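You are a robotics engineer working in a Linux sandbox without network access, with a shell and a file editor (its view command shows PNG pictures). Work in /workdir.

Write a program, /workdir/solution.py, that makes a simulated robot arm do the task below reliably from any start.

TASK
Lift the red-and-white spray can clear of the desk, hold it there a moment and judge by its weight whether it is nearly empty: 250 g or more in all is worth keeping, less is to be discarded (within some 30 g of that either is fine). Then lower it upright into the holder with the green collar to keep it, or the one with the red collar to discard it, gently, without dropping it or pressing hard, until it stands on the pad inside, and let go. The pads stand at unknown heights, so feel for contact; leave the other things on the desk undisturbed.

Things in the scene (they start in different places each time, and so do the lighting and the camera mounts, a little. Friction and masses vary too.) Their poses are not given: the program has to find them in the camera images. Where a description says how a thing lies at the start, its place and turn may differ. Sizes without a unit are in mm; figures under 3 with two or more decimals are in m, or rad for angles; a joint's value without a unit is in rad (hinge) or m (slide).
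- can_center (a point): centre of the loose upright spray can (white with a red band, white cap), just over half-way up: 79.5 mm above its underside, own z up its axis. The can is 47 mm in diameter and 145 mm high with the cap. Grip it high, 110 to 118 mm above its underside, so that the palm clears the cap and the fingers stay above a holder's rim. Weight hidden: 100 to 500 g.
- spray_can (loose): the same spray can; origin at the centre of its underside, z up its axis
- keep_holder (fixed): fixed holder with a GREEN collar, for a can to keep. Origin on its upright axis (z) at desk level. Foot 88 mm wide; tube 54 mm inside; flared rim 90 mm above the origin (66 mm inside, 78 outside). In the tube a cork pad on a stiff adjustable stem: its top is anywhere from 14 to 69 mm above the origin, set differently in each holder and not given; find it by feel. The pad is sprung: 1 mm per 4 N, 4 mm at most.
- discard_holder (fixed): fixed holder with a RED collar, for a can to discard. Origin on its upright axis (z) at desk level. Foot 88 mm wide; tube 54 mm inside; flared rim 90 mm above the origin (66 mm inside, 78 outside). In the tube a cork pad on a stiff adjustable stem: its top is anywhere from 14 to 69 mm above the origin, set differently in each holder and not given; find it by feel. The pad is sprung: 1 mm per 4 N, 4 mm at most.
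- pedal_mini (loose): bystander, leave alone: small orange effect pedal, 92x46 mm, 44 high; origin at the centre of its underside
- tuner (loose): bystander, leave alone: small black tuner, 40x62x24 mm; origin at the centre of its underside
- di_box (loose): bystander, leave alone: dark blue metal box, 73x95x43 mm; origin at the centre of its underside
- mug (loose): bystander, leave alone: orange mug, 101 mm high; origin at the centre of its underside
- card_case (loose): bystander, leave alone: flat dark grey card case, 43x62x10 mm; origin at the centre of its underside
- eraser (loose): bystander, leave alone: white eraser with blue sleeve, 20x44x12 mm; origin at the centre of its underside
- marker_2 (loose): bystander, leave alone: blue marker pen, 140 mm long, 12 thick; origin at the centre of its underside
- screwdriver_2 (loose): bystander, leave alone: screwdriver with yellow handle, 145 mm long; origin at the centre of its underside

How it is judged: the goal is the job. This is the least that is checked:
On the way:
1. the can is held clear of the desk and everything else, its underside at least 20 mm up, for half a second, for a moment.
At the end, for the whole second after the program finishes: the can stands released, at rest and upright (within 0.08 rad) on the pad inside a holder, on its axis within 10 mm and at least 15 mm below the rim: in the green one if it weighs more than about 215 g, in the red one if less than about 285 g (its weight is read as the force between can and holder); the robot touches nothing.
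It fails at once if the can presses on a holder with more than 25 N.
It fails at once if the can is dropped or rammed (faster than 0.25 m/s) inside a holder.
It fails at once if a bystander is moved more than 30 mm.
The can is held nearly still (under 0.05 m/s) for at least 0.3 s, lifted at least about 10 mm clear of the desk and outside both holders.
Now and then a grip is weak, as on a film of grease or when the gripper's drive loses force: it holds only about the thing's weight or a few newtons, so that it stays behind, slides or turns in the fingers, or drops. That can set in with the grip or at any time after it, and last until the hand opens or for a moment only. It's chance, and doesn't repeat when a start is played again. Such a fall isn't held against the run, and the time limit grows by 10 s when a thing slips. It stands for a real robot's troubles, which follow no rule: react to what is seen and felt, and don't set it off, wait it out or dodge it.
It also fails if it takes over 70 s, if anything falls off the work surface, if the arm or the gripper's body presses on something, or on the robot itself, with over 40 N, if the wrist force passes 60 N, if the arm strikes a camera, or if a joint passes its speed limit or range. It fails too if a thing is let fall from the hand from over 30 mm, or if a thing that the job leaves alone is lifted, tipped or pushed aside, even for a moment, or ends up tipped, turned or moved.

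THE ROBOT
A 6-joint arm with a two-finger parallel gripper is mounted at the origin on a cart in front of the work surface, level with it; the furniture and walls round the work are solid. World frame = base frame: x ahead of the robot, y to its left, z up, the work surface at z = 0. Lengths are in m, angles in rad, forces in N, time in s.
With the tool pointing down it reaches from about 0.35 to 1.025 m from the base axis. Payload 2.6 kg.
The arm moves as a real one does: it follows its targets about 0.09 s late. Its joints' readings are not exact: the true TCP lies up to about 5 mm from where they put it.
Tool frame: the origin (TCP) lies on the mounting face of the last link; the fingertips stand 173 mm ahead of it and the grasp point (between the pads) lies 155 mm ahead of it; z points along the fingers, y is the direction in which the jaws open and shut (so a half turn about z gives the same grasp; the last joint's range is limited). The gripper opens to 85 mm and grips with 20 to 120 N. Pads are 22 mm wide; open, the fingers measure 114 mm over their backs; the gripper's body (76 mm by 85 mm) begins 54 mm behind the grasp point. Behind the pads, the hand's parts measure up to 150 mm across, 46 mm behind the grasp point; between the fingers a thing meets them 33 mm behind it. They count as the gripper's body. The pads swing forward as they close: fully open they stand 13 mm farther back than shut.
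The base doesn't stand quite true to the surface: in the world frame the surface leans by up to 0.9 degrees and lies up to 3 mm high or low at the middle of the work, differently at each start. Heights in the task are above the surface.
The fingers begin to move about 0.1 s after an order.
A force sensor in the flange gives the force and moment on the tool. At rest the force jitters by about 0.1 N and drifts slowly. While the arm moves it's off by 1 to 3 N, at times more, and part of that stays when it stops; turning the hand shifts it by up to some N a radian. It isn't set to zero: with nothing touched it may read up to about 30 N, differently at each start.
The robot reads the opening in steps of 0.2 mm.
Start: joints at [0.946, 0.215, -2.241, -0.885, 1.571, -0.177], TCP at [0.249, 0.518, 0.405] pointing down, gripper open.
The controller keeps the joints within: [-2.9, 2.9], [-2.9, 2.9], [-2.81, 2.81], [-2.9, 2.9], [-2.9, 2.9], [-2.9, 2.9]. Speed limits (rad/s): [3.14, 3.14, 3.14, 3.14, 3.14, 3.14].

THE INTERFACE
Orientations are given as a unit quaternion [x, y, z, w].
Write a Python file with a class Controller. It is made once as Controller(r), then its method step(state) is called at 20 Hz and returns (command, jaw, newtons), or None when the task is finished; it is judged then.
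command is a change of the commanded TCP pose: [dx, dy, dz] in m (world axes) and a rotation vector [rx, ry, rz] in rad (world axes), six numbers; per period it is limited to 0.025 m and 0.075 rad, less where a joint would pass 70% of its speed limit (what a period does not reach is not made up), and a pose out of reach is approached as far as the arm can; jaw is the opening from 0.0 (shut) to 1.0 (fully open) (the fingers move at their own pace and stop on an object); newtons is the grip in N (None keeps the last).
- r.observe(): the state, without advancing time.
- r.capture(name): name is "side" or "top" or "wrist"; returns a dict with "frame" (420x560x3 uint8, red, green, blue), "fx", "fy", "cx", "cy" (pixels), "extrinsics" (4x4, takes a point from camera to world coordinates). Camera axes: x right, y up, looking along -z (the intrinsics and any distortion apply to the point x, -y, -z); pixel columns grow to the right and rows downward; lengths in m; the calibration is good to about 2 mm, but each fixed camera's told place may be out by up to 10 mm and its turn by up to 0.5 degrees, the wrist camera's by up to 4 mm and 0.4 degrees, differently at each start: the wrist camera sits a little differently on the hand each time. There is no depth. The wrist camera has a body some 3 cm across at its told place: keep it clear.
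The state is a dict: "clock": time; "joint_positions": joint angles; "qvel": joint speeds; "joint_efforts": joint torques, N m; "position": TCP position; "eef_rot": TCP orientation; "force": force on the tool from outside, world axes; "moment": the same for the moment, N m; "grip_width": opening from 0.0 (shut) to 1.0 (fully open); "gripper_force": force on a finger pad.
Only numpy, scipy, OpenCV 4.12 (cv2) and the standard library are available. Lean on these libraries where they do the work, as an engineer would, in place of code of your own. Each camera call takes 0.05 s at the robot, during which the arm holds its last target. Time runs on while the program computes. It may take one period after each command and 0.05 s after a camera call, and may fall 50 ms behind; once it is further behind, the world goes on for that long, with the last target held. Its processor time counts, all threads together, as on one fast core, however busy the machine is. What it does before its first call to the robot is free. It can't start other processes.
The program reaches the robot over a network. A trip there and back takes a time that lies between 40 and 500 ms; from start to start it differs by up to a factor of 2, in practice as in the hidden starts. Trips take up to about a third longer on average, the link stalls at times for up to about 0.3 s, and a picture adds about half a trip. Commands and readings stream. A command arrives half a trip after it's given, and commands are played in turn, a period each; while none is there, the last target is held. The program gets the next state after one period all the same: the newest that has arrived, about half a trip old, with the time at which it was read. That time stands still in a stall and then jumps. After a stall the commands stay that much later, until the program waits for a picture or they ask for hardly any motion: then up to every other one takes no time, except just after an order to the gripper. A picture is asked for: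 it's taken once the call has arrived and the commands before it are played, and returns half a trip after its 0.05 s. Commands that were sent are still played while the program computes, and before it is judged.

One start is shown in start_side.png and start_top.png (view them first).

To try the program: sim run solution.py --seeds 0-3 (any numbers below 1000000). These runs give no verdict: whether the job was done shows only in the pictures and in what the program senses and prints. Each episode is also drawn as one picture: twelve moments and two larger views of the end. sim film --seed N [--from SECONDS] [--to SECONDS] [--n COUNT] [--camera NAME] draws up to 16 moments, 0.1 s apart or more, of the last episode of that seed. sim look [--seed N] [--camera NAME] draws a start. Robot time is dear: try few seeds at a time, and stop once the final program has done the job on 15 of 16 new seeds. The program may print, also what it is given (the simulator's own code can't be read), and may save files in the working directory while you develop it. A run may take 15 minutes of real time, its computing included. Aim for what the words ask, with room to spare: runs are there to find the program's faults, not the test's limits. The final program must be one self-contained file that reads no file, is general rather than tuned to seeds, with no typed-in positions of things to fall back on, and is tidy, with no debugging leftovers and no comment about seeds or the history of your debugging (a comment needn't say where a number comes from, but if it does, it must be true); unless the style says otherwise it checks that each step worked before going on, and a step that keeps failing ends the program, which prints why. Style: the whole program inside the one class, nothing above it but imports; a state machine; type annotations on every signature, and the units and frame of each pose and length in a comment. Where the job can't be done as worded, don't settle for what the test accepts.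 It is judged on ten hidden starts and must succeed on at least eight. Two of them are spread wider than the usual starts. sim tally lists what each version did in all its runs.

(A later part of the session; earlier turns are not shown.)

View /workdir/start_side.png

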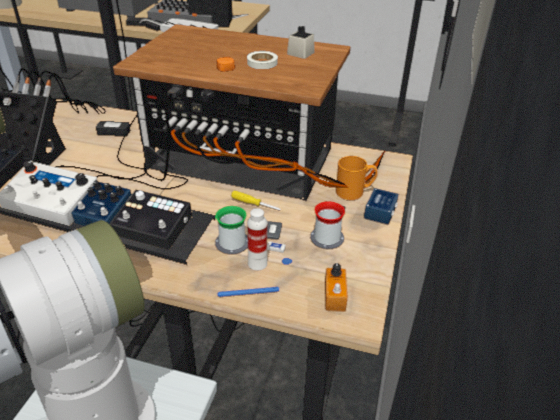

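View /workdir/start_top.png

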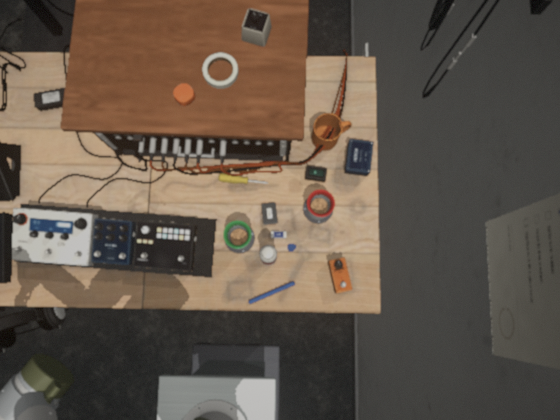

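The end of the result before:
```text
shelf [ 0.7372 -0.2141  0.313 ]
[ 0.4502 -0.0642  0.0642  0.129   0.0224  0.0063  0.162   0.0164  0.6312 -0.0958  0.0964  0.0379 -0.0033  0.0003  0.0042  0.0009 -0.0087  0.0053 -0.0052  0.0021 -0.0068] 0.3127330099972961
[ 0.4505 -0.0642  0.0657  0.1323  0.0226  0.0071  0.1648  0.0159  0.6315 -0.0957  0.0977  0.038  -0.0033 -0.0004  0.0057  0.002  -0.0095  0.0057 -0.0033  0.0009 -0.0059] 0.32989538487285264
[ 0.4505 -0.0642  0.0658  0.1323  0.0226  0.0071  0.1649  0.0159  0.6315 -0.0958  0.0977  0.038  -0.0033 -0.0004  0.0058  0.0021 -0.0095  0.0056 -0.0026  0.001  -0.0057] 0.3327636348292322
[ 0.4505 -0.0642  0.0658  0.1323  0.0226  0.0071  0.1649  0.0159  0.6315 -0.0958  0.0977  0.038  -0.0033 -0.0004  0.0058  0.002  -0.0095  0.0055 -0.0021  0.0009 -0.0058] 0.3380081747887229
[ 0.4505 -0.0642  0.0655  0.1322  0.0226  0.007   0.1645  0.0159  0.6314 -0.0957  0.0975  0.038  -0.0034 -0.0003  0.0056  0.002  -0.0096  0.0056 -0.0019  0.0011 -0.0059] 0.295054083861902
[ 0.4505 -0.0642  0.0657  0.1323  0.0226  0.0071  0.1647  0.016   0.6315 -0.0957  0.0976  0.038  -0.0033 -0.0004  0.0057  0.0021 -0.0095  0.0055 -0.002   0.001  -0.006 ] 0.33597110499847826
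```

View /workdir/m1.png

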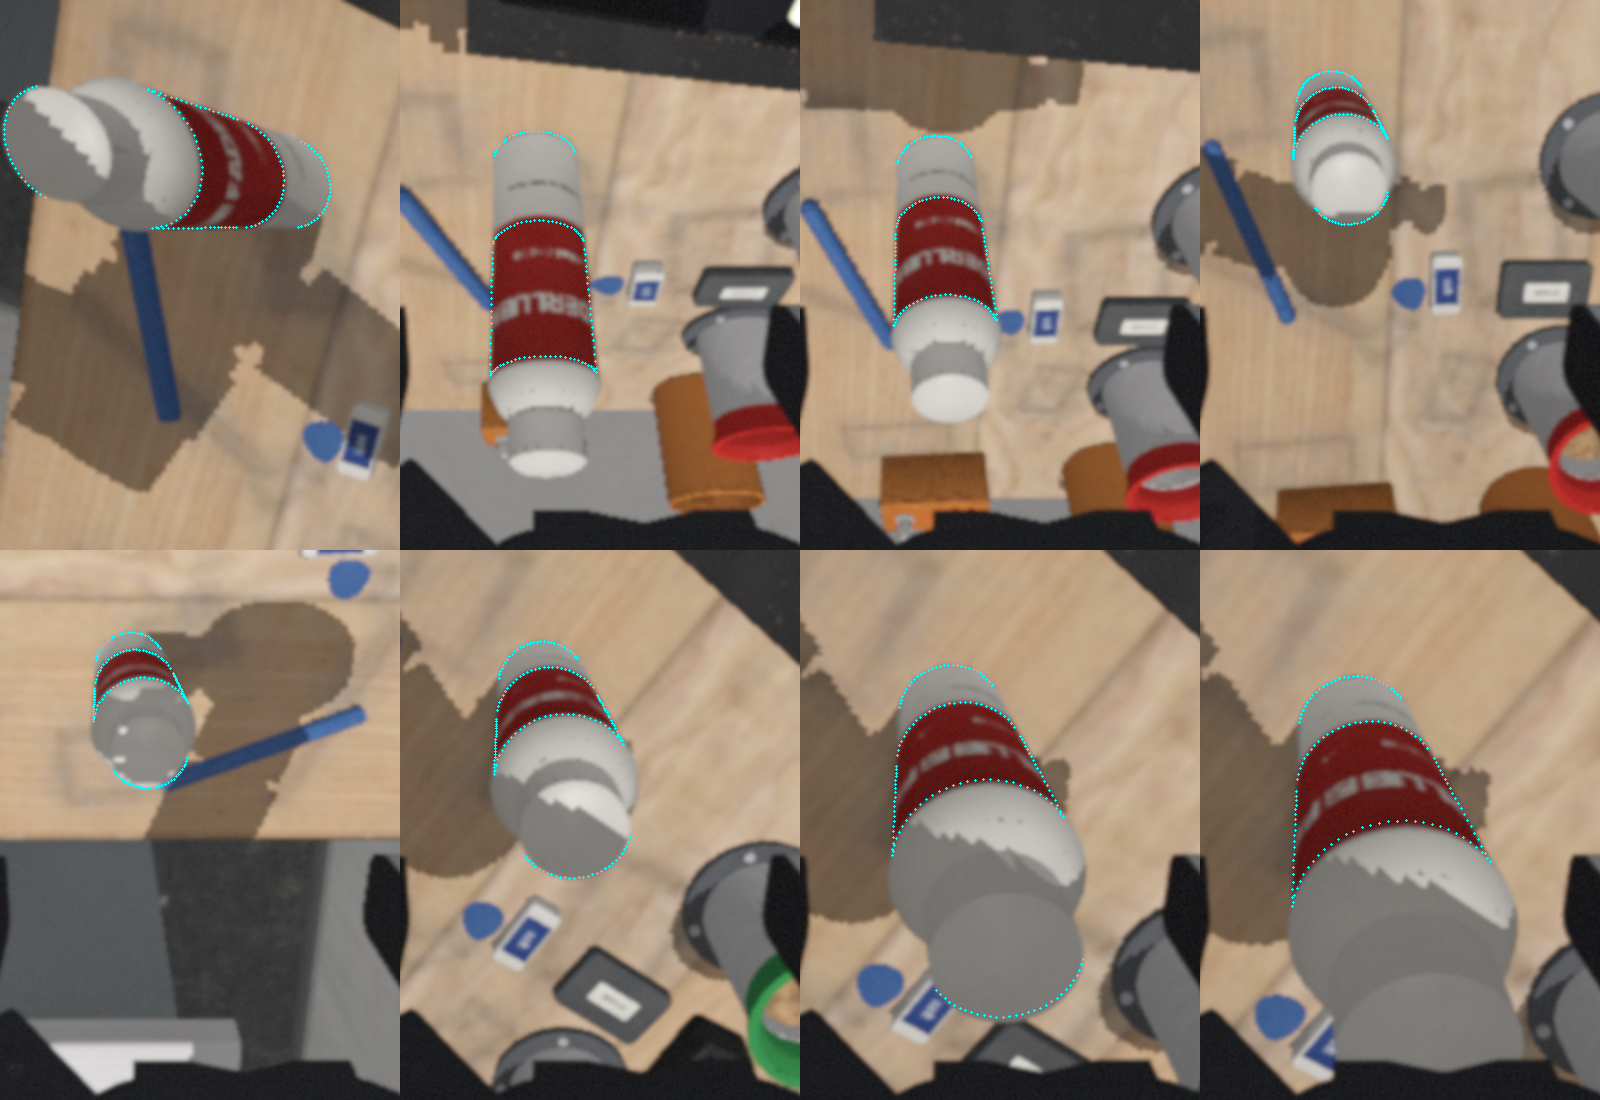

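```bash
cd /workdir; cat > solution.py <<'E'
from collections import Counter, deque
from enum import Enum
from typing import Any, Callable, Generator, NamedTuple, Optional

import cv2
import numpy as np
from scipy.ndimage import map_coordinates
from scipy.optimize import least_squares
from scipy.spatial.transform import Rotation


class Controller:
    """Weighs the spray can in the hand and stands it in the green or the red holder.

    A state machine: each state is a generator that yields one TCP command per period
    and returns the next state. Lengths are in m, angles in rad, forces in N, times in s.
    Points and directions are in the world frame unless a comment names another.
    """

    class State(Enum):
        SURVEY = "find the holders and the can"
        AIM = "locate the can from above"
        GRASP = "grip the can"
        WEIGH = "lift and weigh the can"
        PUT_BACK = "stand the can back on the desk"
        CARRY = "carry the can to its holder"
        ALIGN = "line the can up with the holder"
        LOWER = "lower the can onto the pad"
        RELEASE = "let go and draw back"
        INSPECT = "see where the can has ended up"
        DONE = "done"

    class Can(NamedTuple):
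        base: np.ndarray  # m, centre of the underside
        axis: np.ndarray  # unit vector from the underside to the cap

    class Failure(Exception):
        """The job cannot go on."""

    class CanLost(Exception):
        """The can has left the fingers."""

    Steps = Generator[np.ndarray, None, Any]
    Picture = dict[str, Any]

    PERIOD = 0.05  # s
    UP = np.array([0.0, 0.0, 1.0])
    MAX_TRIES = 5  # entries into any one state

    # The can as the cameras see it: m, can frame (heights above the underside).
    CAN_RADIUS = 0.0227
    BAND_BOTTOM = 0.0586
    BAND_TOP = 0.125
    CAN_HEIGHT = 0.158
    GRIP_HEIGHT = 0.114

    # The holders: m, holder frame (heights above the desk).
    RIM_RADIUS = 0.0381  # outline of the collar as the cameras see it
    RIM_HEIGHT = 0.090
    PAD_LOWEST = 0.014
    PAD_HIGHEST = 0.069

    # The hand.
    GRASP_DEPTH = 0.155  # m, tool frame: TCP to grasp point along z
    JAW_SPAN = 0.085  # m, fully open
    HELD_WIDTH = (0.040, 0.052)  # m, openings that mean the can's body is between the pads
    GRIP_FORCE = 70.0  # N
    HAND_TURN = 2.35  # rad, from the bearing of the TCP to tool x: camera on the robot's side
    INNER_REACH = 0.40  # m from the base axis; paths bend outwards to keep to it

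    # Heights and speeds.
    SURVEY_HEIGHT = 0.42  # m, world z of the TCP for wide wrist pictures
    AIM_HEIGHT = 0.350  # m, TCP above the can's underside for the picture before the grip
    WEIGH_LIFT = 0.032  # m, underside above the desk
    CARRY_GAP = 0.035  # m, underside above the rim while carried
    ENTRY_GAP = 0.008  # m, underside above the rim where feeling begins
    FEEL_SPEED = 0.011  # m/s
    FEEL_LEAD = 0.0035  # m, how far the command may run ahead of the last reading

    # Forces.
    KEEP_WEIGHT = 0.250 * 9.81
    CLOSE_CALL = 0.025 * 9.81  # nearer than this to KEEP_WEIGHT, the can is weighed twice
    LEAST_WEIGHT = 0.4  # below this nothing hangs in the hand
    SEAT_FORCE = 2.0  # push beyond the can's weight that shows firm support
    BUMP_FORCE = 20.0  # change of force that stops a free move

    MATCH = 0.45  # least template score (0 to 1) that counts as a sighting

    def __init__(self, r: Any) -> None:
        self.robot = r
        self.reading: dict[str, Any] = {}
        self.recent: deque[dict[str, Any]] = deque(maxlen=8)  # newest distinct readings
        self.position = np.zeros(3)  # m, commanded TCP position
        self.rotation = Rotation.identity()  # commanded tool orientation
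        self.jaw = 1.0
        self.holding = False
        self.rims: dict[str, np.ndarray] = {}  # m, centre of each holder's rim, by colour
        self.can = self.Can(np.zeros(3), self.UP)  # where it last stood
        self.held = self.Can(np.zeros(3), self.UP)  # tool frame: the can in the hand
        self.tare = np.zeros(3)  # N, reading with the hand empty
        self.weights: list[float] = []  # N
        self.tries: Counter = Counter()
        self.handlers = {
            self.State.SURVEY: self._survey,
            self.State.AIM: self._aim,
            self.State.GRASP: self._grasp,
            self.State.WEIGH: self._weigh,
            self.State.PUT_BACK: self._put_back,
            self.State.CARRY: self._carry,
            self.State.ALIGN: self._align,
            self.State.LOWER: self._lower,
            self.State.RELEASE: self._release,
            self.State.INSPECT: self._inspect,
        }
        self.state = self.State.SURVEY
        self.machine = self._run()

    def step(self, state: dict[str, Any]) -> Optional[tuple[np.ndarray, float, float]]:
        self._note(state)
        command = next(self.machine, None)
        return None if command is None else (command, self.jaw, self.GRIP_FORCE)

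    def _run(self) -> Steps:
        """Run the states in turn until the job is done or one of them keeps failing."""
        self._adopt_pose()
        try:
            while self.state is not self.State.DONE:
                self.tries[self.state] += 1
                if self.tries[self.state] > self.MAX_TRIES:
                    raise self.Failure(f"no success in {self.MAX_TRIES} tries")
                try:
                    self.state = yield from self.handlers[self.state]()
                except self.CanLost:
                    print(f"The can slipped out while trying to {self.state.value}.")
                    self.state = self.State.RELEASE
        except self.Failure as reason:
            print(f"Stopped, could not {self.state.value}: {reason}.")

    # ------------------------------------------------------------------ states

    def _survey(self) -> Steps:
        """Find everything roughly with the fixed cameras, then the rims with the wrist's."""
        top, side = self._capture("top"), self._capture("side")
        self._adopt_pose()
        ahead = np.array([0.6, 0.0, 0.0])  # m, middle of the arm's reach
        rough = {colour: self._search_rim(top, colour, ahead, 0.5) for colour in ("green", "red")}
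        pictures = [side]
        for colour in sorted(rough, key=lambda name: -rough[name][1]):
            spot = rough[colour] - [0.03, 0.0, 0.0]  # m, short of the furniture behind it
            yield from self._hover(spot, self.SURVEY_HEIGHT)
            pictures.append(self._capture("wrist"))
            guess = self._search_rim(pictures[-1], colour, rough[colour], 0.06)
            rim = self._fit_rim(pictures[-1], colour, guess, 0.01)
            if rim is None:
                print(f"No clear view of the {colour} collar.")
                yield from self._hover(spot, self.SURVEY_HEIGHT + 0.03)
                rim = self._fit_rim(self._capture("wrist"), colour, guess, 0.01)
            if rim is None:
                raise self.Failure(f"the {colour} collar's outline does not fit")
            self.rims[colour] = rim
        sightings = [self._search_standing(picture, ahead, 0.5) for picture in pictures]
        score, self.can = max(sightings, key=lambda sighting: sighting[0])
        if score < self.MATCH:
            raise self.Failure("no upright can in sight")
        return self.State.AIM

    def _aim(self) -> Steps:
        """Hover over the can and measure it until the hand is nearly on its axis."""
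        for _ in range(3):
            yield from self._hover(self.can.base, self.can.base[2] + self.AIM_HEIGHT)
            picture = self._capture("wrist")
            score, guess = self._search_standing(picture, self.can.base, 0.06, self.can.base[2])
            can = self._fit_can(picture, guess, 0.005) if score > self.MATCH else None
            if can is None:
                return self.State.INSPECT
            self.can = self.Can(can.base, self.UP)
            if np.linalg.norm((can.base - self.position)[:2]) < 0.015:
                return self.State.GRASP
        return self.State.AIM

    def _grasp(self) -> Steps:
        """Come down round the can, zero the force reading and close the fingers."""
        goal = self.can.base + self.UP * (self.GRIP_HEIGHT + self.GRASP_DEPTH)
        yield from self._move(np.append(goal[:2], self.position[2]), 0.1)
        yield from self._move(goal - 0.003 * self.UP, 0.1)
        # The sensor's offset depends on the last motion: end upwards, as the lift will.
        yield from self._move(goal, 0.02)
        yield from self._settle()
        self.tare = yield from self._mean_force(0.9)
        self.held = self._in_tool(self.can)
        yield from self._set_jaw(0.0)
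        if not self.HELD_WIDTH[0] < self._width() < self.HELD_WIDTH[1]:
            print(f"The fingers closed to {self._width() * 1000:.0f} mm, not on the can.")
            return self.State.RELEASE
        self.holding = True
        return self.State.WEIGH

    def _weigh(self) -> Steps:
        """Lift the can, hold it still, and accept the weight if it came up with the hand."""
        yield from self._move(self.position + self.WEIGH_LIFT * self.UP, 0.06)
        yield from self._settle()
        force = yield from self._mean_force(0.9)
        weight = float(self.tare[2] - force[2])
        before = self.held
        seen = self._look_at_held(self._capture("wrist"))
        slide = self.held.base[2] - before.base[2]  # m, tool frame: away from the palm
        if not seen or slide > 0.005 or weight < self.LEAST_WEIGHT:
            print(f"The grip is unsure: slid {slide * 1000:.0f} mm, {weight:.1f} N hanging.")
            return self.State.PUT_BACK
        self.weights.append(weight)
        print(f"Weighed {weight / 9.81 * 1000:.0f} g.")
        if len(self.weights) == 1 and abs(weight - self.KEEP_WEIGHT) < self.CLOSE_CALL:
            return self.State.PUT_BACK
        return self.State.CARRY

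    def _put_back(self) -> Steps:
        """Stand the can where it was picked up, so that it can be gripped afresh."""
        gap = self._in_world(self.held).base[2] - self.can.base[2]  # m, underside to desk
        if gap > 0.006:
            yield from self._move(self.position - (gap - 0.005) * self.UP, 0.05)
        yield from self._settle()
        lowest = self.can.base[2] + self.GRIP_HEIGHT + self.GRASP_DEPTH - 0.002
        yield from self._feel_down(self.tare, self.SEAT_FORCE, lowest)
        self.holding = False
        yield from self._set_jaw(1.0)
        return self.State.AIM

    def _carry(self) -> Steps:
        """Raise the can above the holders and bring it over the chosen one."""
        rim = self.rims[self._verdict()]
        rotation = self._hand_rotation(rim)
        goal = rim + self.CARRY_GAP * self.UP - rotation.apply(self.held.base)
        yield from self._move(np.append(self.position[:2], goal[2]), 0.2)
        yield from self._move(goal, 0.25, rotation)
        yield from self._settle()
        return self.State.ALIGN

    def _align(self) -> Steps:
        """See can and rim in one picture, so that the camera's errors cancel."""
        colour = self._verdict()
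        picture = self._capture("wrist")
        if not self._look_at_held(picture):
            print("The can is not clearly seen in the hand.")
            yield from self._wait(0.2)
            return self.State.ALIGN
        can = self._in_world(self.held)
        rim = self._fit_rim(picture, colour, self.rims[colour], 0.002, can)
        if rim is not None:
            self.rims[colour] = rim
        rim = self.rims[colour]
        righting, _ = Rotation.align_vectors(self.UP, can.axis)
        rotation = righting * self.rotation if righting.magnitude() > 0.03 else self.rotation
        goal = rim + self.ENTRY_GAP * self.UP - rotation.apply(self.held.base)
        if righting.magnitude() > 0.03 or np.linalg.norm((can.base - rim)[:2]) > 0.006:
            goal[2] = max(goal[2], self.position[2])
            yield from self._move(goal, 0.05, rotation)
            yield from self._settle()
            return self.State.ALIGN
        yield from self._move(goal, 0.06)
        yield from self._settle()
        return self.State.LOWER

    def _lower(self) -> Steps:
        """Feel down to the pad; a touch higher than any pad can stand is the rim."""
        rim = self.rims[self._verdict()]
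        desk = rim[2] - self.RIM_HEIGHT  # m, world z
        hang = self.position[2] - self._in_world(self.held).base[2]  # m, TCP to underside
        weight = float(np.mean(self.weights))
        free = yield from self._mean_force(0.3)
        lowest = desk + self.PAD_LOWEST - 0.008 + hang
        push = yield from self._feel_down(free, weight + self.SEAT_FORCE, lowest)
        height = self.reading["position"][2] - hang - desk  # m, underside above the desk
        if push is None or height > self.PAD_HIGHEST + 0.006:
            # A can that has slid down in the fingers meets the pad with the hand still high.
            if self._look_at_held(self._capture("wrist")):
                height = self._in_world(self.held).base[2] - desk
        if push is None and height < self.PAD_LOWEST - 0.003:
            raise self.Failure("no pad felt")
        if height > self.PAD_HIGHEST + 0.006:
            print("The can caught on the rim.")
            rise = self.RIM_HEIGHT + self.ENTRY_GAP + 0.01 - height
            yield from self._move(self.position + rise * self.UP, 0.05)
            yield from self._settle()
            return self.State.ALIGN
        print(f"Felt the pad {height * 1000:.0f} mm above the desk.")
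        return self.State.RELEASE

    def _release(self) -> Steps:
        """Open the hand and draw it straight up, clear of the can."""
        self.holding = False
        yield from self._set_jaw(1.0)
        if self._width() < self.HELD_WIDTH[1]:
            return self.State.RELEASE
        height = max(self.SURVEY_HEIGHT, self.position[2])
        yield from self._move(np.append(self.position[:2], height), 0.2)
        yield from self._settle()
        return self.State.INSPECT

    def _inspect(self) -> Steps:
        """Finish if the can stands in the right holder; if not, find it and go on."""
        yield from self._hover(self.position, self.SURVEY_HEIGHT + 0.01 * self.tries[self.state])
        wrist = self._capture("wrist")
        for colour in self.rims:
            score, can = self._search_holder(wrist, colour)
            if score > self.MATCH and self.weights:
                if colour == self._verdict():
                    print(f"The can stands in the {colour} holder.")
                    return self.State.DONE
                self.can = can
                return self.State.AIM
        here = self.position * [1.0, 1.0, 0.0]
        sightings = [self._search_standing(p, here, 0.4) for p in (wrist, self._capture("side"))]
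        score, can = max(sightings, key=lambda sighting: sighting[0])
        if score > self.MATCH:
            self.can = can
            return self.State.AIM
        print("No upright can in sight.")
        return self.State.INSPECT

    def _verdict(self) -> str:
        """Colour of the holder that the can belongs in."""
        return "green" if np.mean(self.weights) >= self.KEEP_WEIGHT else "red"

    # ------------------------------------------------------------ arm and hand

    def _note(self, reading: dict[str, Any]) -> None:
        self.reading = reading
        if not self.recent or reading["clock"] > self.recent[-1]["clock"]:
            self.recent.append(reading)

    def _width(self) -> float:
        """Opening of the jaws, m."""
        return self.reading["grip_width"] * self.JAW_SPAN

    def _adopt_pose(self) -> None:
        """Take the pose of the resting arm as the commanded one."""
        self.position = np.array(self.reading["position"])
        self.rotation = Rotation.from_quat(self.reading["eef_rot"])

    def _in_tool(self, can: Can) -> Can:
        """The can's pose taken from the world frame to the tool frame."""
        back = Rotation.from_quat(self.reading["eef_rot"]).inv()
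        return self.Can(back.apply(can.base - self.reading["position"]), back.apply(can.axis))

    def _in_world(self, can: Can) -> Can:
        """The can's pose taken from the tool frame to the world frame."""
        turn = Rotation.from_quat(self.reading["eef_rot"])
        return self.Can(turn.apply(can.base) + self.reading["position"], turn.apply(can.axis))

    def _hand_rotation(self, spot: np.ndarray) -> Rotation:
        """Tool pointing down over a spot, the camera turned away from what lies beyond it."""
        yaw = np.arctan2(spot[1], spot[0]) + self.HAND_TURN
        return Rotation.from_euler("xz", [np.pi, yaw])

    def _command(self, position: np.ndarray, rotation: Rotation) -> Steps:
        """Spend one period commanding this TCP pose."""
        change = np.append(position - self.position, (rotation * self.rotation.inv()).as_rotvec())
        self.position, self.rotation = position, rotation
        yield change
        if self.holding and self._width() < self.HELD_WIDTH[0]:
            raise self.CanLost

    def _wait(self, seconds: float) -> Steps:
        """Hold still until the readings have advanced by this long."""
        end = self.reading["clock"] + seconds
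        while self.reading["clock"] < end:
            yield from self._command(self.position, self.rotation)

    def _settle(self) -> Steps:
        """Wait until the commands under way have been played and the arm is at rest."""
        yield from self._wait(0.4)
        for _ in range(30):
            if np.ptp([r["position"] for r in self.recent][-4:], axis=0).max() < 0.0003:
                break
            yield from self._wait(0.01)
        self._adopt_pose()

    def _move(self, goal: np.ndarray, speed: float, rotation: Optional[Rotation] = None) -> Steps:
        """Move the TCP smoothly to a goal (m) at a peak speed (m/s); stop at a bump."""
        start, facing, force = self.position, self.rotation, self.reading["force"]
        turn = np.zeros(3) if rotation is None else (rotation * facing.inv()).as_rotvec()
        length = float(np.linalg.norm(goal - start))
        if length < 0.0005 and np.linalg.norm(turn) < 0.002:
            return
        # The profile's peak speed is 1.5 times its mean; the last term caps the acceleration.
        seconds = max(1.5 * length / speed, 1.5 * np.linalg.norm(turn), 0.3, 2.6 * length**0.5)
        inner = min(self.INNER_REACH, np.hypot(*start[:2]), np.hypot(*goal[:2]))
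        for phase in np.linspace(0.0, 1.0, int(seconds / self.PERIOD) + 2)[1:]:
            share = phase * phase * (3.0 - 2.0 * phase)
            point = start + share * (goal - start)
            point[:2] *= max(1.0, inner / np.hypot(*point[:2]))
            yield from self._command(point, Rotation.from_rotvec(share * turn) * facing)
            if np.linalg.norm(self.reading["force"] - force) > self.BUMP_FORCE:
                yield from self._command(np.array(self.reading["position"]), self.rotation)
                raise self.Failure("the hand bumped into something")

    def _hover(self, spot: np.ndarray, height: float) -> Steps:
        """Bring the TCP to rest over a spot at a world height (m), rising before it travels."""
        if self.position[2] < self.AIM_HEIGHT - 0.02:
            yield from self._move(np.append(self.position[:2], height), 0.2)
        yield from self._move(np.append(spot[:2], height), 0.4, self._hand_rotation(spot))
        yield from self._settle()

    def _set_jaw(self, jaw: float) -> Steps:
        """Open or close the fingers and wait until they have stopped."""
        self.jaw = jaw
        yield from self._wait(0.6)
        for _ in range(30):
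            if np.ptp([r["grip_width"] for r in self.recent][-4:]) < 0.005:
                reached = abs(self.reading["grip_width"] - jaw) < 0.05
                if reached or (jaw == 0.0 and self.reading["grip_width"] < 0.9):
                    break
            yield from self._wait(0.01)

    def _mean_force(self, seconds: float) -> Steps:
        """Hold still and return the mean force reading (N)."""
        samples = []
        while len(samples) < seconds / self.PERIOD:
            yield from self._wait(0.01)
            samples.append(self.reading["force"])
        return np.mean(samples, axis=0)

    def _feel_down(self, zero: np.ndarray, wanted: float, lowest: float) -> Steps:
        """Sink, giving way sideways, until the hand at rest is pushed up with the wanted force.

        zero is the reading (N) that counts as no push. Returns the push (N), or None if
        the TCP reached the world height lowest (m) without it.
        """
        while self.position[2] > lowest:
            force = np.mean([r["force"] for r in self.recent][-2:], axis=0) - zero
            if force[2] > wanted:
                yield from self._wait(0.3)
                push = (yield from self._mean_force(0.2))[2] - zero[2]
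                if push > wanted - 0.7:
                    return push
                continue
            change = np.zeros(3)
            sideways = np.linalg.norm(force[:2])
            if sideways > 2.0:
                change[:2] = force[:2] / sideways * min(0.0002, 0.00005 * (sideways - 2.0))
            if self.reading["position"][2] - self.position[2] < self.FEEL_LEAD:
                change[2] = -self.FEEL_SPEED * self.PERIOD * (0.3 if force[2] > 1.5 else 1.0)
            yield from self._command(self.position + change, self.rotation)
        yield from self._wait(0.4)
        return None

    # ------------------------------------------------------------------ vision

    def _capture(self, camera: str) -> Picture:
        """Take a picture and add its colour maps: contrasts for edges, 0 to 1 for templates."""
        picture = dict(self.robot.capture(camera))
        self._note(self.robot.observe())
        frame = cv2.GaussianBlur(picture["frame"].astype(np.float32), (0, 0), 0.7)
        r, g, b = cv2.split(frame)
        high, low = np.maximum(np.maximum(r, g), b), np.minimum(np.minimum(r, g), b)
        red = np.clip(np.minimum(r - g, r - 2 * g + b), 0, None)  # wood and orange cancel out
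        green = np.clip(g - np.maximum(r, b), 0, None)
        over_lettering = cv2.getStructuringElement(cv2.MORPH_ELLIPSE, (5, 5))
        picture["contrast"] = {
            "red": red,
            "green": green,
            "band": cv2.morphologyEx(red, cv2.MORPH_CLOSE, over_lettering),
        }
        picture["is"] = {
            "red": np.clip((red / (high + 15) - 0.22) / 0.18, 0, 1),
            "green": np.clip((green / (high + 15) - 0.10) / 0.15, 0, 1),
            "white": np.clip((0.28 - (high - low) / (high + 1)) / 0.12, 0, 1)
            * np.clip((high - 50) / 30, 0, 1),
        }
        return picture

    @staticmethod
    def _project(picture: Picture, points: np.ndarray) -> np.ndarray:
        """Pixels (column, row) of world points (m)."""
        pose = picture["extrinsics"]
        local = (points - pose[:3, 3]) @ pose[:3, :3]  # m, camera frame
        depth = np.maximum(-local[..., 2:], 1e-3)
        focal, centre = [picture["fx"], -picture["fy"]], [picture["cx"], picture["cy"]]
        return local[..., :2] / depth * focal + centre

    def _share(self, picture: Picture, colour: str, points: np.ndarray) -> np.ndarray:
        """For each set of world points (sets, points, 3), the share seen in this colour."""
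        pixels = self._project(picture, points).astype(np.float32)
        image = picture["is"][colour]
        parts = np.array_split(pixels, len(pixels) // 30000 + 1)  # remap limits the map's size
        return np.concatenate([cv2.remap(image, p, None, cv2.INTER_LINEAR) for p in parts]).mean(1)

    @staticmethod
    def _grid(centre: np.ndarray, reach: float, pitch: float) -> np.ndarray:
        """Points (m) of a level square grid round a centre."""
        steps = np.arange(-reach, reach + pitch / 2, pitch)
        return centre + np.stack(np.meshgrid(steps, steps, [0.0]), axis=-1).reshape(-1, 3)

    @staticmethod
    def _circle(radius: float, count: int) -> np.ndarray:
        """Points (m) of a level circle round the origin."""
        angles = np.linspace(0.0, 2 * np.pi, count, endpoint=False)
        return radius * np.column_stack([np.cos(angles), np.sin(angles), np.zeros(count)])

    def _can_points(self, picture: Picture, can: Can, spots: np.ndarray) -> np.ndarray:
        """World points (poses, spots, 3) on the can, for one pose or an array of poses.

        A spot is (height in m, angle round the can, distance from the axis in can radii);
        angle 0 faces the camera and -1 and 1 are the two edges of the silhouette.
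        """
        base, axis = np.broadcast_arrays(np.atleast_2d(can.base), np.atleast_2d(can.axis))
        view = picture["extrinsics"][:3, 3] - base
        view -= axis * np.sum(view * axis, axis=1, keepdims=True)
        distance = np.maximum(np.linalg.norm(view, axis=1, keepdims=True), 1e-6)
        front = view / distance
        angle = np.arccos(np.minimum(self.CAN_RADIUS / distance, 1.0)) * spots[:, 1]
        radius = self.CAN_RADIUS * spots[:, 2]
        local = np.broadcast_arrays(radius * np.cos(angle), radius * np.sin(angle), spots[:, 0])
        frames = np.stack([front, np.cross(axis, front), axis], axis=1)
        return base[:, None] + np.stack(local, axis=-1) @ frames

    def _best_can(self, picture: Picture, poses: Can, foot: bool = True) -> tuple[float, Can]:
        """Best template score (0 to 1) among poses, and that pose: a red band, white ends.

        Without foot, the can's lower half is left out, as a holder may hide it.
        """
        def share(colour: str, heights: list[float], angles: list[float]) -> np.ndarray:
            spots = np.array([(h, a, 1.0) for h in heights for a in angles])
            return self._share(picture, colour, self._can_points(picture, poses, spots))

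        top, bottom = self.BAND_TOP, self.BAND_BOTTOM
        red = [top - 0.005, top - 0.013] + ([bottom + 0.022, bottom + 0.006] if foot else [])
        score = share("red", red, [-0.65, 0.0, 0.65])
        score *= share("white", [top + 0.006, top + 0.018], [-0.5, 0.0, 0.5])
        if foot:
            score *= 0.7 + 0.3 * share("white", [bottom - 0.008, bottom - 0.03], [-0.5, 0.5])
        base, axis = np.broadcast_arrays(poses.base, poses.axis)
        best = np.argmax(score)
        return float(score[best]), self.Can(base[best], axis[best])

    def _search_standing(
        self, picture: Picture, centre: np.ndarray, reach: float, level: Optional[float] = None
    ) -> tuple[float, Can]:
        """Look for the upright can within reach (m) of a point, by default on the desk."""
        on_desk = level is None
        if on_desk:
            level = np.mean([rim[2] for rim in self.rims.values()]) - self.RIM_HEIGHT
        bases = self._grid(np.append(centre[:2], level), reach, 0.005 if reach > 0.1 else 0.0015)
        if on_desk:
            for rim in self.rims.values():
                bases = bases[np.linalg.norm((bases - rim)[:, :2], axis=1) > 0.055]
        return self._best_can(picture, self.Can(bases, self.UP))

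    def _search_holder(self, picture: Picture, colour: str) -> tuple[float, Can]:
        """Look for the can standing in a holder, at any height that its pad can have."""
        heights = np.arange(self.PAD_LOWEST - 0.004, self.PAD_HIGHEST + 0.005, 0.002)
        centres = self.rims[colour] + np.outer(heights - self.RIM_HEIGHT, self.UP)
        bases = np.concatenate([self._grid(centre, 0.004, 0.002) for centre in centres])
        return self._best_can(picture, self.Can(bases, self.UP), foot=False)

    def _search_rim(
        self, picture: Picture, colour: str, centre: np.ndarray, reach: float
    ) -> np.ndarray:
        """Centre (m) of the ring of this colour within reach (m) of a point."""
        middle = np.append(centre[:2], self.RIM_HEIGHT)
        centres = self._grid(middle, reach, 0.005 if reach > 0.1 else 0.002)[:, None]
        score = self._share(picture, colour, centres + self._circle(self.RIM_RADIUS - 0.004, 16))
        for radius in (0.012, self.RIM_RADIUS + 0.008):
            score -= self._share(picture, colour, centres + self._circle(radius, 8))
        if score.max() < self.MATCH:
            raise self.Failure(f"no {colour} collar in sight")
        return centres[np.argmax(score), 0]

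    def _look_at_held(self, picture: Picture) -> bool:
        """Measure how the can sits in the hand; it may have slid, or turned between the pads."""
        pivot = np.array([0.0, 0.0, self.GRASP_DEPTH])  # m, tool frame
        slides = np.outer(np.arange(-0.01, 0.05, 0.002), self.held.axis)
        bases, axes = [], []
        for angle in sorted(np.arange(-0.3, 0.31, 0.03), key=abs):
            swing = Rotation.from_rotvec([0.0, angle, 0.0])
            bases.append(pivot + swing.apply(self.held.base - slides - pivot))
            axes.append(np.tile(swing.apply(self.held.axis), (len(slides), 1)))
        poses = self._in_world(self.Can(np.concatenate(bases), np.concatenate(axes)))
        score, guess = self._best_can(picture, poses)
        can = self._fit_can(picture, guess, 0.05) if score > self.MATCH else None
        if can is not None:
            self.held = self._in_tool(can)
        return can is not None

    def _fit_can(self, picture: Picture, guess: Can, tilt_spread: float) -> Optional[Can]:
        """Refine the can's pose on its band's outline; tilt_spread (rad) is the prior."""
        arc = np.linspace(-0.8, 0.8, 25)
        side = np.linspace(self.BAND_BOTTOM + 0.003, self.BAND_TOP - 0.015, 20)
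        edges = [((self.BAND_BOTTOM, a, 1.0), (0.002, 0.0, 0.0), (0.0, 0.02, 0.0)) for a in arc]
        edges += [((self.BAND_TOP, a, 1.0), (-0.002, 0.0, 0.0), (0.0, 0.02, 0.0)) for a in arc]
        edges += [((h, a, 1.0), (0.0, 0.0, -0.1), (0.002, 0.0, 0.0)) for a in (-1, 1) for h in side]
        spots, inward, along = np.moveaxis(np.array(edges), 1, 0)
        spots = np.concatenate([spots, spots + inward, spots + along])
        across = np.linalg.svd(guess.axis[None])[2][1:]  # two directions square to the axis

        def pose(values: np.ndarray) -> "Controller.Can":
            """values: shift (m) of the band's top, then tilt (rad) about it."""
            axis = guess.axis + values[3:] @ across
            axis /= np.linalg.norm(axis)
            return self.Can(guess.base + values[:3] + self.BAND_TOP * (guess.axis - axis), axis)

        def outline(values: np.ndarray) -> np.ndarray:
            return self._can_points(picture, pose(values), spots).reshape(3, -1, 3)

        spread = np.array([0.02, 0.02, 0.02, tilt_spread, tilt_spread])
        values = self._fit_outline(picture, "band", outline, spread)
        return None if values is None else pose(values)

    def _fit_rim(
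        self,
        picture: Picture,
        colour: str,
        guess: np.ndarray,
        height_spread: float,
        in_front: Optional[Can] = None,
    ) -> Optional[np.ndarray]:
        """Refine a rim's centre (m) on its outline, less the part that the held can hides."""
        ring = self._circle(self.RIM_RADIUS, 90)
        if in_front is not None:
            ends = in_front.base + np.outer([0.0, self.CAN_HEIGHT], in_front.axis)
            body = (ends[:, None] + self._circle(self.CAN_RADIUS, 24)).reshape(-1, 3)
            hull = cv2.convexHull(self._project(picture, body).astype(np.float32))
            pixels = self._project(picture, guess + ring)
            ring = ring[[cv2.pointPolygonTest(hull, tuple(p), True) < -6 for p in pixels]]
        if len(ring) < 30:
            return None
        points = guess + np.stack([ring, 0.9 * ring, ring + 0.02 * np.cross(self.UP, ring)])
        spread = np.array([0.02, 0.02, height_spread])
        shift = self._fit_outline(picture, colour, lambda values: points + values, spread)
        return None if shift is None else guess + shift

    def _fit_outline(
        self,
        picture: Picture,
        contrast: str,
        outline: Callable[[np.ndarray], np.ndarray],
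        spread: np.ndarray,
    ) -> Optional[np.ndarray]:
        """Fit a model's outline to colour edges; None if too little of it finds an edge.

        outline(values) gives world points (3, n, 3): on the outline, just inside it and just
        further along it. The values start at zero, with standard deviations spread.
        """
        values = np.zeros(len(spread))
        for window in (8.0, 5.0, 3.0, 2.0):  # pixels searched on either side
            on, inside, along = self._project(picture, outline(values))
            normals = (along - on)[:, ::-1] * [1.0, -1.0]
            normals /= np.linalg.norm(normals, axis=1, keepdims=True) + 1e-9
            normals *= np.sign(np.sum((on - inside) * normals, axis=1, keepdims=True))
            offsets = np.arange(-window, window + 0.01, 0.25)
            probes = on[:, None] + offsets[:, None] * normals[:, None]
            profiles = map_coordinates(picture["contrast"][contrast], probes.T[::-1], order=1).T
            falls = profiles[:, :-6] - profiles[:, 6:]  # over 1.5 pixels
            strongest = falls.max(axis=1, keepdims=True)
            peaks = np.clip(falls - 0.7 * strongest, 0.0, None)
            shifts = peaks @ offsets[3:-3] / (peaks.sum(axis=1) + 1e-9)
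            edges = on + shifts[:, None] * normals
            found = strongest[:, 0] > max(5.0, 0.3 * np.median(strongest))

            def misfit(trial: np.ndarray) -> np.ndarray:
                gaps = np.sum((self._project(picture, outline(trial)[0]) - edges) * normals, axis=1)
                return np.append(gaps[found], trial / spread)

            fit = least_squares(
                misfit, values, loss="cauchy", f_scale=window / 4, x_scale=spread, max_nfev=12
            )
            values = fit.x
        close = np.sum(np.abs(fit.fun[: -len(spread)]) < 1.0)
        return values if close > 0.55 * len(on) else None
E
cat > off.py <<'E'
import pickle,numpy as np,cv2,time,glob
from solution import Controller
np.set_printoptions(precision=4,suppress=True,linewidth=200)
class Fake:
    def capture(s,n): return s.p
    def observe(s): return s.st
f=Fake();c=Controller(f)
def cap(p): f.p=p[1];f.st=p[2];return c._capture('')
if __name__=='__main__':
  _,p2=pickle.load(open('data/p2.pkl','rb'));_,p3=pickle.load(open('data/p3.pkl','rb'))
  A=np.array([.6,0,0]);t=time.time()
  top=cap(p2[0]);c.rims={k:c._search_rim(top,k,A,.5) for k in('green','red')};print(c.rims,time.time()-t)
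  for p in p2[1:9]+p3[:7]:
    P=cap(p);t=time.time();s,can=c._search_standing(P,A,.5);t1=time.time();s2,g=c._search_standing(P,can.base,.06,0.)
    t2=time.time();r=c._fit_can(P,g,.005);print(p[0],round(s,2),can.base,round(s2,2),r,np.array([t1-t,t2-t1,time.time()-t2]))
  for p in [p2[i] for i in(7,8)]+[p3[2]]:
    P=cap(p);g=c._search_rim(P,'green',c.rims['green'],.06);print(g,c._fit_rim(P,'green',g,.01),c._search_holder(P,'green')[0],c._search_holder(P,'red')[0])
  cap(p3[6]);c.held=c._in_tool(c.Can(np.array([.4525,-.067,0]),c.UP))
  for i in(6,7,9,10):
    P=cap(p3[i]);t=time.time();print(c._look_at_held(P),c.held,time.time()-t)
  print(c._in_world(c.held),c._fit_rim(P,'green',np.array([.634,-.099,.088]),.002,c._in_world(c.held)))
E
python3 off.py
```

```text
{'green': array([ 0.64, -0.1 ,  0.09]), 'red': array([ 0.625, -0.27 ,  0.09 ])} 0.29592204093933105
side 0.7 [ 0.44  -0.065  0.   ] 0.78 Can(base=array([ 0.4944, -0.0392, -0.0618]), axis=array([0.1083, 0.0018, 0.9941])) [0.1541 0.0135 0.0248]
w0 0.0 [ 0.1 -0.5  0. ] 0.0 None [0.0873 0.0124 0.0058]
can0.45 0.3 [ 0.45 -0.07  0.  ] 0.53 Can(base=array([ 0.4514, -0.0676,  0.0033]), axis=array([-0.0001,  0.0102,  0.9999])) [0.0851 0.0131 0.0246]
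can0.38 0.37 [ 0.455 -0.065  0.   ] 0.82 Can(base=array([ 0.452 , -0.0674, -0.0004]), axis=array([0.0018, 0.0067, 1.    ])) [0.1069 0.0184 0.033 ]
can0.335 0.45 [ 0.455 -0.065  0.   ] 0.93 Can(base=array([ 0.4519, -0.0667,  0.0004]), axis=array([0.0053, 0.0024, 1.    ])) [0.1407 0.02   0.031 ]
s 0.7 [ 0.44  -0.065  0.   ] 0.78 Can(base=array([ 0.5071, -0.0359, -0.0762]), axis=array([0.1355, 0.0394, 0.99  ])) [0.1383 0.0129 0.0269]
G0.385 0.92 [ 0.45  -0.065  0.   ] 1.0 Can(base=array([ 0.4509, -0.0652, -0.0016]), axis=array([-0.0014, -0.0019,  1.    ])) [0.0901 0.0221 0.0352]
G0.33 0.83 [ 0.45  -0.065  0.   ] 0.97 Can(base=array([ 0.4528, -0.0643,  0.0001]), axis=array([-0.0156, -0.0075,  0.9999])) [0.125  0.0136 0.0301]
a 1.0 [ 0.45  -0.075  0.   ] 1.0 Can(base=array([ 0.4514, -0.0617, -0.0004]), axis=array([ 0.0012, -0.1234,  0.9924])) [0.0987 0.0139 0.0292]
a 0.99 [ 0.45 -0.07  0.  ] 1.0 Can(base=array([ 0.4507, -0.069 , -0.0065]), axis=array([ 0.0081, -0.0639,  0.9979])) [0.1299 0.0138 0.0245]
a 0.41 [ 0.45 -0.07  0.  ] 0.62 Can(base=array([ 0.4511, -0.0682, -0.0037]), axis=array([0.0021, 0.0041, 1.    ])) [0.0884 0.0127 0.0207]
a 0.38 [ 0.445 -0.065  0.   ] 0.63 Can(base=array([ 0.4465, -0.0652,  0.0003]), axis=array([ 0.0182, -0.0005,  0.9998])) [0.1164 0.0196 0.033 ]
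a 0.58 [ 0.455 -0.065  0.   ] 0.84 Can(base=array([ 0.4528, -0.0663, -0.0007]), axis=array([0.0024, 0.0012, 1.    ])) [0.1291 0.0204 0.0281]
a 0.76 [ 0.455 -0.065  0.   ] 0.99 Can(base=array([ 0.4522, -0.0657,  0.001 ]), axis=array([ 0.0114, -0.0014,  0.9999])) [0.1206 0.0138 0.02  ]
pre 0.9 [ 0.455 -0.065  0.   ] 1.0 Can(base=array([ 0.4521, -0.0649,  0.002 ]), axis=array([ 0.0133, -0.0067,  0.9999])) [0.093  0.0176 0.032 ]
[ 0.632 -0.1    0.09 ] [ 0.6331 -0.0976  0.0909] 0.0 0.0
[ 0.632 -0.1    0.09 ] [ 0.6333 -0.0972  0.0918] 0.0 0.0
[ 0.63 -0.1   0.09] [ 0.6321 -0.1002  0.0892] 0.0016032267594709992 0.010210415348410606
True Can(base=array([0.0013, 0.0009, 0.2674]), axis=array([-0.0091,  0.0068, -0.9999])) 0.024505138397216797
True Can(base=array([0.002 , 0.0004, 0.2662]), axis=array([-0.005,  0.007, -1.   ])) 0.03130912780761719
True Can(base=array([0.0017, 0.0004, 0.2679]), axis=array([-0.0101,  0.0067, -0.9999])) 0.026518821716308594
True Can(base=array([ 0.0019, -0.0001,  0.2669]), axis=array([-0.006 ,  0.01  , -0.9999])) 0.02568531036376953
Can(base=array([ 0.6319, -0.096 ,  0.1211]), axis=array([ 0.0157, -0.0036,  0.9999])) [ 0.6334 -0.0973  0.0911]
```

```bash
cd /workdir; python3 - <<'E'
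s=open('solution.py').read()
s=s.replace("""                return np.append(gaps[found], trial / spread)

            fit = least_squares(
                misfit, values, loss="cauchy", f_scale=window / 4, x_scale=spread, max_nfev=12
            )
""","""                knee = window / 6  # pixels; larger gaps count for less and less
                return np.append(knee * np.arcsinh(gaps[found] / knee), trial / spread)

            fit = least_squares(misfit, values, x_scale=spread, max_nfev=12)
""").replace("np.abs(fit.fun[: -len(spread)]) < 1.0)","np.abs(fit.fun[: -len(spread)]) < 0.6)  # within about a pixel")
s=s.replace("""        bases = self._grid(np.append(centre[:2], level), reach, 0.005 if reach > 0.1 else 0.0015)
        if on_desk:
            for rim in self.rims.values():
                bases = bases[np.linalg.norm((bases - rim)[:, :2], axis=1) > 0.055]
        return self._best_can(picture, self.Can(bases, self.UP))
""","""        bases = self._grid(np.append(centre[:2], level), reach, 0.004)
        if on_desk:
            for rim in self.rims.values():
                bases = bases[np.linalg.norm((bases - rim)[:, :2], axis=1) > 0.055]
        _, rough = self._best_can(picture, self.Can(bases, self.UP))
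        return self._best_can(picture, self.Can(self._grid(rough.base, 0.006, 0.001), self.UP))
""")
s=s.replace("""        yield from self._hover(self.position, self.SURVEY_HEIGHT + 0.01 * self.tries[self.state])
""","""        aside = self.rotation.apply([0.03, 0.0, 0.0])  # m; a slanted view shows more of the band
        yield from self._hover(self.position + aside, self.SURVEY_HEIGHT)
""")
open('solution.py','w').write(s)
E
python3 off.py
cat > mkdev.sh <<'E'
cp solution.py dev.py; cat >> dev.py <<'X'

import pickle, time, os
_Base=Controller
class Controller(_Base):
    def __init__(s,r):
        super().__init__(r); s.log=[]; s.pics=[]; s.last=None
    def _capture(s,c):
        p=super()._capture(c); s.pics.append((s.state.name+':'+c,{k:v for k,v in p.items() if k not in('is','contrast')},s.reading)); return p
    def _fit_can(s,*a):
        r=super()._fit_can(*a); q=None if r is None else s._in_tool(r)
        print('   can',None if r is None else (np.round(r.base*1e3,1),'tool',np.round(q.base*1e3,1),np.round(q.axis[:2],3))); return r
    def _fit_rim(s,*a):
        r=super()._fit_rim(*a); print('   rim',a[1],None if r is None else np.round(r*1e3,1)); return r
    def _search_standing(s,*a):
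        r=super()._search_standing(*a); print('   stand',round(r[0],2),np.round(r[1].base*1e3)); return r
    def _search_holder(s,*a):
        r=super()._search_holder(*a); print('   inholder',a[1],round(r[0],2),np.round(r[1].base*1e3)); return r
    def step(s,st):
        c=super().step(st)
        s.log.append(dict(st,tag=s.state.name,cmd=s.position.copy(),jaw=s.jaw))
        if s.state!=s.last: print(f"{st['clock']:.1f} {s.state.name}"); s.last=s.state
        if c is None or len(s.log)==1250:
            n=f'/workdir/data/r_{time.time():.2f}.pkl'; pickle.dump((s.log,s.pics),open(n,'wb')); print(n)
            L=[l for l in s.log if l['tag']=='LOWER']
            if L:
                F=np.array([l['force'] for l in L]); F-=F[:6].mean(0)
                print('   lower: peak z %.1f side %.1f end'%(F[:,2].max(),np.hypot(F[:,0],F[:,1]).max()),np.round(F[-3:].mean(0),1),'maxq6 %.2f'%max(abs(l['joint_positions'][5]) for l in s.log))
        return c
X
E
sh mkdev.sh; sim run dev.py --seeds 0-3
```

```text
{'green': array([ 0.64, -0.1 ,  0.09]), 'red': array([ 0.625, -0.27 ,  0.09 ])} 0.2936556339263916
side 0.77 [ 0.44  -0.067  0.   ] 0.77 Can(base=array([ 0.4471, -0.0638, -0.0073]), axis=array([0.0011, 0.    , 1.    ])) [0.1535 0.0027 0.047 ]
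w0 0.0 [ 0.094 -0.506  0.   ] 0.0 None [0.1738 0.004  0.009 ]
can0.45 0.52 [ 0.452 -0.067  0.   ] 0.52 Can(base=array([ 0.4517, -0.0674, -0.0001]), axis=array([-0.0005,  0.0029,  1.    ])) [0.1761 0.0036 0.0291]
can0.38 0.83 [ 0.452 -0.067  0.   ] 0.83 Can(base=array([ 0.4521, -0.0672, -0.0017]), axis=array([0.001 , 0.0026, 1.    ])) [0.1504 0.0034 0.0274]
can0.335 0.9 [ 0.453 -0.066  0.   ] 0.9 Can(base=array([ 0.4521, -0.0666,  0.0007]), axis=array([0.0027, 0.0016, 1.    ])) [0.1789 0.0044 0.0373]
s 0.77 [ 0.44  -0.067  0.   ] 0.77 Can(base=array([ 0.4465, -0.0639, -0.0068]), axis=array([0.0012, 0.    , 1.    ])) [0.1817 0.0041 0.051 ]
G0.385 1.0 [ 0.451 -0.065  0.   ] 1.0 Can(base=array([ 0.4509, -0.0652, -0.0014]), axis=array([-0.0011, -0.0014,  1.    ])) [0.1804 0.0045 0.0539]
G0.33 1.0 [ 0.452 -0.065  0.   ] 1.0 Can(base=array([ 0.4533, -0.0644,  0.0031]), axis=array([-0.0042, -0.0025,  1.    ])) [0.1937 0.005  0.0586]
a 1.0 [ 0.451 -0.076  0.   ] 1.0 Can(base=array([ 0.4508, -0.0596,  0.0089]), axis=array([ 0.0003, -0.0025,  1.    ])) [0.2067 0.0045 0.0732]
a 1.0 [ 0.451 -0.071  0.   ] 1.0 Can(base=array([ 0.4507, -0.0676,  0.003 ]), axis=array([ 0.0016, -0.0043,  1.    ])) [0.1914 0.0047 0.0639]
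a 0.67 [ 0.451 -0.067  0.   ] 0.67 Can(base=array([ 0.4512, -0.0682, -0.0046]), axis=array([0.0013, 0.0019, 1.    ])) [0.2061 0.0044 0.0436]
a 0.63 [ 0.448 -0.065  0.   ] 0.63 Can(base=array([ 0.4468, -0.0655, -0.0057]), axis=array([ 0.0044, -0.0001,  1.    ])) [0.1939 0.0047 0.0486]
a 0.97 [ 0.453 -0.066  0.   ] 0.97 Can(base=array([ 0.4528, -0.0663, -0.0005]), axis=array([0.0017, 0.0009, 1.    ])) [0.2071 0.005  0.0482]
a 0.99 [ 0.453 -0.066  0.   ] 0.99 Can(base=array([ 0.4525, -0.0654,  0.0024]), axis=array([ 0.0049, -0.0007,  1.    ])) [0.1873 0.0051 0.0557]
pre 1.0 [ 0.454 -0.066  0.   ] 1.0 Can(base=array([ 0.4524, -0.065 ,  0.0035]), axis=array([ 0.0062, -0.0022,  1.    ])) [0.2142 0.0053 0.055 ]
[ 0.632 -0.1    0.09 ] [ 0.6331 -0.0976  0.0909] 0.0 0.0
[ 0.632 -0.1    0.09 ] [ 0.6333 -0.0972  0.0918] 0.0 0.0
[ 0.63 -0.1   0.09] [ 0.6321 -0.1002  0.0892] 0.0016032267594709992 0.010210415348410606
True Can(base=array([0.0013, 0.0009, 0.2674]), axis=array([-0.0092,  0.0069, -0.9999])) 0.05908775329589844
True Can(base=array([0.0019, 0.0004, 0.2663]), axis=array([-0.0054,  0.0069, -1.    ])) 0.0660862922668457
True Can(base=array([0.0017, 0.0004, 0.2679]), axis=array([-0.0099,  0.007 , -0.9999])) 0.06613707542419434
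True Can(base=array([ 0.0019, -0.0001,  0.2669]), axis=array([-0.0059,  0.01  , -0.9999])) 0.0621187686920166
Can(base=array([ 0.6319, -0.096 ,  0.1212]), axis=array([ 0.0157, -0.0036,  0.9999])) [ 0.6336 -0.0974  0.09  ]
seed 0: ran (28.02 s, 0.6 s of it while the program computed)
  peaks (forces smoothed over 0.04 s; joint_speed as a share of its limit): {'wrist_N': 9.12, 'joint_speed': 0.45}
  printed:
    0.0 SURVEY
       rim green [634.  -97.8  87.8]
       rim red [ 622.2 -268.    87.2]
       stand 0.79 [442. -66.  -3.]
       stand 0.82 [452. -66.  -3.]
       stand 0.07 [ 568. -281.   -3.]
    5.7 AIM
       stand 0.91 [453. -67.  -3.]
       can (array([452.9, -66.4,  -0.6]), 'tool', array([-1.000e-01,  8.000e-01,  3.484e+02]), array([-0.001,  0.001]))
    8.0 GRASP
    12.1 WEIGH
       can (array([452.2, -64.8,  34.4]), 'tool', array([  0.9,   0.5, 265.7]), array([-0.014,  0.007]))
    Weighed 179 g.
    14.3 CARRY
       can (array([ 621.9, -266.9,  122.7]), 'tool', array([  1.7,   0.6, 263.7]), array([-0.008,  0.004]))
       rim red [ 622.2 -267.5   87.8]
    17.4 ALIGN
    18.8 LOWER
    Felt the pad 61 mm above the desk.
    23.4 RELEASE
    25.5 INSPECT
       inholder green 0.0 [ 630. -102.    8.]
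       inholder red 0.99 [ 622. -268.   66.]
    The can stands in the red holder.
    26.4 DONE
    /workdir/data/r_1799218516.28.pkl
       lower: peak z 10.5 side 4.5 end [-4.   1.3 10.3] maxq6 2.57
seed 1: ran (29.46 s, 1.57 s of it while the program computed)
  peaks (forces smoothed over 0.04 s; joint_speed as a share of its limit): {'wrist_N': 1.81, 'joint_speed': 0.51}
  printed:
    0.0 SURVEY
       rim red [602.9 -31.3  86.7]
       rim green [ 568.3 -364.6   84.8]
       stand 0.94 [463. -90.  -4.]
       stand 0.6 [459. -85.  -4.]
       stand 0.0 [ 733. -272.   -4.]
    6.0 AIM
       stand 0.3 [460. -85.  -4.]
    8.7 INSPECT
       inholder red 0.13 [605. -35.  15.]
       inholder green 0.0 [ 564. -369.    5.]
       stand 0.14 [460. -85.  -4.]
       stand 0.93 [462. -90.  -4.]
    10.6 AIM
       stand 0.31 [460. -85.  -4.]
    12.9 INSPECT
       inholder red 0.11 [603. -35.  17.]
       inholder green 0.0 [ 564. -369.    5.]
       stand 0.14 [461. -85.  -4.]
       stand 0.93 [463. -90.  -4.]
    14.8 AIM
       stand 0.29 [460. -85.  -4.]
    17.1 INSPECT
       inholder red 0.13 [603. -35.  17.]
       inholder green 0.0 [ 564. -369.    5.]
       stand 0.14 [461. -85.  -4.]
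       stand 0.93 [463. -90.  -4.]
    19.0 AIM
       stand 0.31 [460. -85.  -4.]
    21.3 INSPECT
       inholder red 0.1 [605. -35.  15.]
       inholder green 0.0 [ 564. -369.    5.]
       stand 0.12 [657. -57.  -4.]
       stand 0.93 [463. -90.  -4.]
    23.2 AIM
       stand 0.3 [461. -84.  -4.]
    25.5 INSPECT
       inholder red 0.13 [603. -35.  17.]
       inholder green 0.0 [ 564. -369.    5.]
       stand 0.12 [657. -58.  -4.]
       stand 0.92 [463. -90.  -4.]
    Stopped, could not locate the can from above: no success in 5 tries.
    27.4 AIM
    /workdir/data/r_1799218521.53.pkl
seed 2: ran (31.17 s, 0.6 s of it while the program computed)
  peaks (forces smoothed over 0.04 s; joint_speed as a share of its limit): {'wrist_N': 9.91, 'joint_speed': 0.5}
  printed:
    0.0 SURVEY
       rim green [543.7 -66.6  86.2]
       rim red [ 492.  -310.7   83.8]
       stand 0.93 [ 510. -185.   -5.]
       stand 0.83 [ 496. -197.   -5.]
       stand 0.51 [ 499. -197.   -5.]
    6.1 AIM
       stand 0.88 [ 497. -197.   -5.]
       can (array([ 497.9, -197.1,   -7.5]), 'tool', array([ -5.4, -15.6, 352.5]), array([-0.002, -0.003]))
       stand 0.94 [ 498. -197.   -7.]
       can (array([ 498.2, -197.3,   -8.1]), 'tool', array([-2.000e-01,  7.000e-01,  3.507e+02]), array([-0.002, -0.003]))
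    9.7 GRASP
    14.1 WEIGH
       can (array([ 497.9, -195. ,   27. ]), 'tool', array([  2.3,   0.6, 266.1]), array([-0.023, -0.   ]))
    Weighed 326 g.
    16.3 CARRY
       can (array([543.8, -66.8, 121.8]), 'tool', array([  2.4,   0.5, 265.6]), array([-0.021,  0.   ]))
       rim green [543.7 -66.1  85.9]
    18.9 ALIGN
    20.4 LOWER
    Felt the pad 48 mm above the desk.
    26.0 RELEASE
    28.6 INSPECT
       inholder green 0.94 [548. -70.  34.]
    The can stands in the green holder.
    29.5 DONE
    /workdir/data/r_1799218521.58.pkl
       lower: peak z 13.1 side 5.1 end [-4.7  0.5 13. ] maxq6 2.55
seed 3: ran (30.54 s, 0.71 s of it while the program computed)
  peaks (forces smoothed over 0.04 s; joint_speed as a share of its limit): {'wrist_N': 37.18, 'joint_speed': 0.48}
  printed:
    0.0 SURVEY
       rim red [ 465.7 -158.    81.2]
       rim green [ 664.4 -245.7   82.5]
       stand 0.73 [522. -56.  -8.]
       stand 0.92 [516. -53.  -8.]
       stand 0.06 [ 426. -191.   -8.]
    6.3 AIM
       stand 0.88 [515. -53.  -8.]
       can (array([515.8, -53.3,  -8.2]), 'tool', array([ 1.000e-01, -2.000e-01,  3.502e+02]), array([ 0.005, -0.004]))
    9.0 GRASP
    12.8 WEIGH
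       can (array([515.8, -51.9,  26.6]), 'tool', array([  1. ,   0.9, 266.2]), array([-0.003, -0.005]))
    Weighed 454 g.
    14.9 CARRY
       can (array([ 662.5, -246.1,  117.2]), 'tool', array([  1.2,   0.5, 264.5]), array([ 0.002, -0.004]))
       rim green [ 664.2 -245.4   83.3]
    17.9 ALIGN
    19.3 LOWER
    Felt the pad 22 mm above the desk.
    27.5 RELEASE
    Stopped, could not let go and draw back: the hand bumped into something.
    /workdir/data/r_1799218521.39.pkl
       lower: peak z 10.3 side 2.6 end [-1.4  0.8 10. ] maxq6 2.57
seed 0 drawn, picture: /workdir/pics/film_8_0.png
seed 1 drawn, picture: /workdir/pics/film_8_1.png
seed 2 drawn, picture: /workdir/pics/film_8_2.png
seed 3 drawn, picture: /workdir/pics/film_8_3.png
4 run
```

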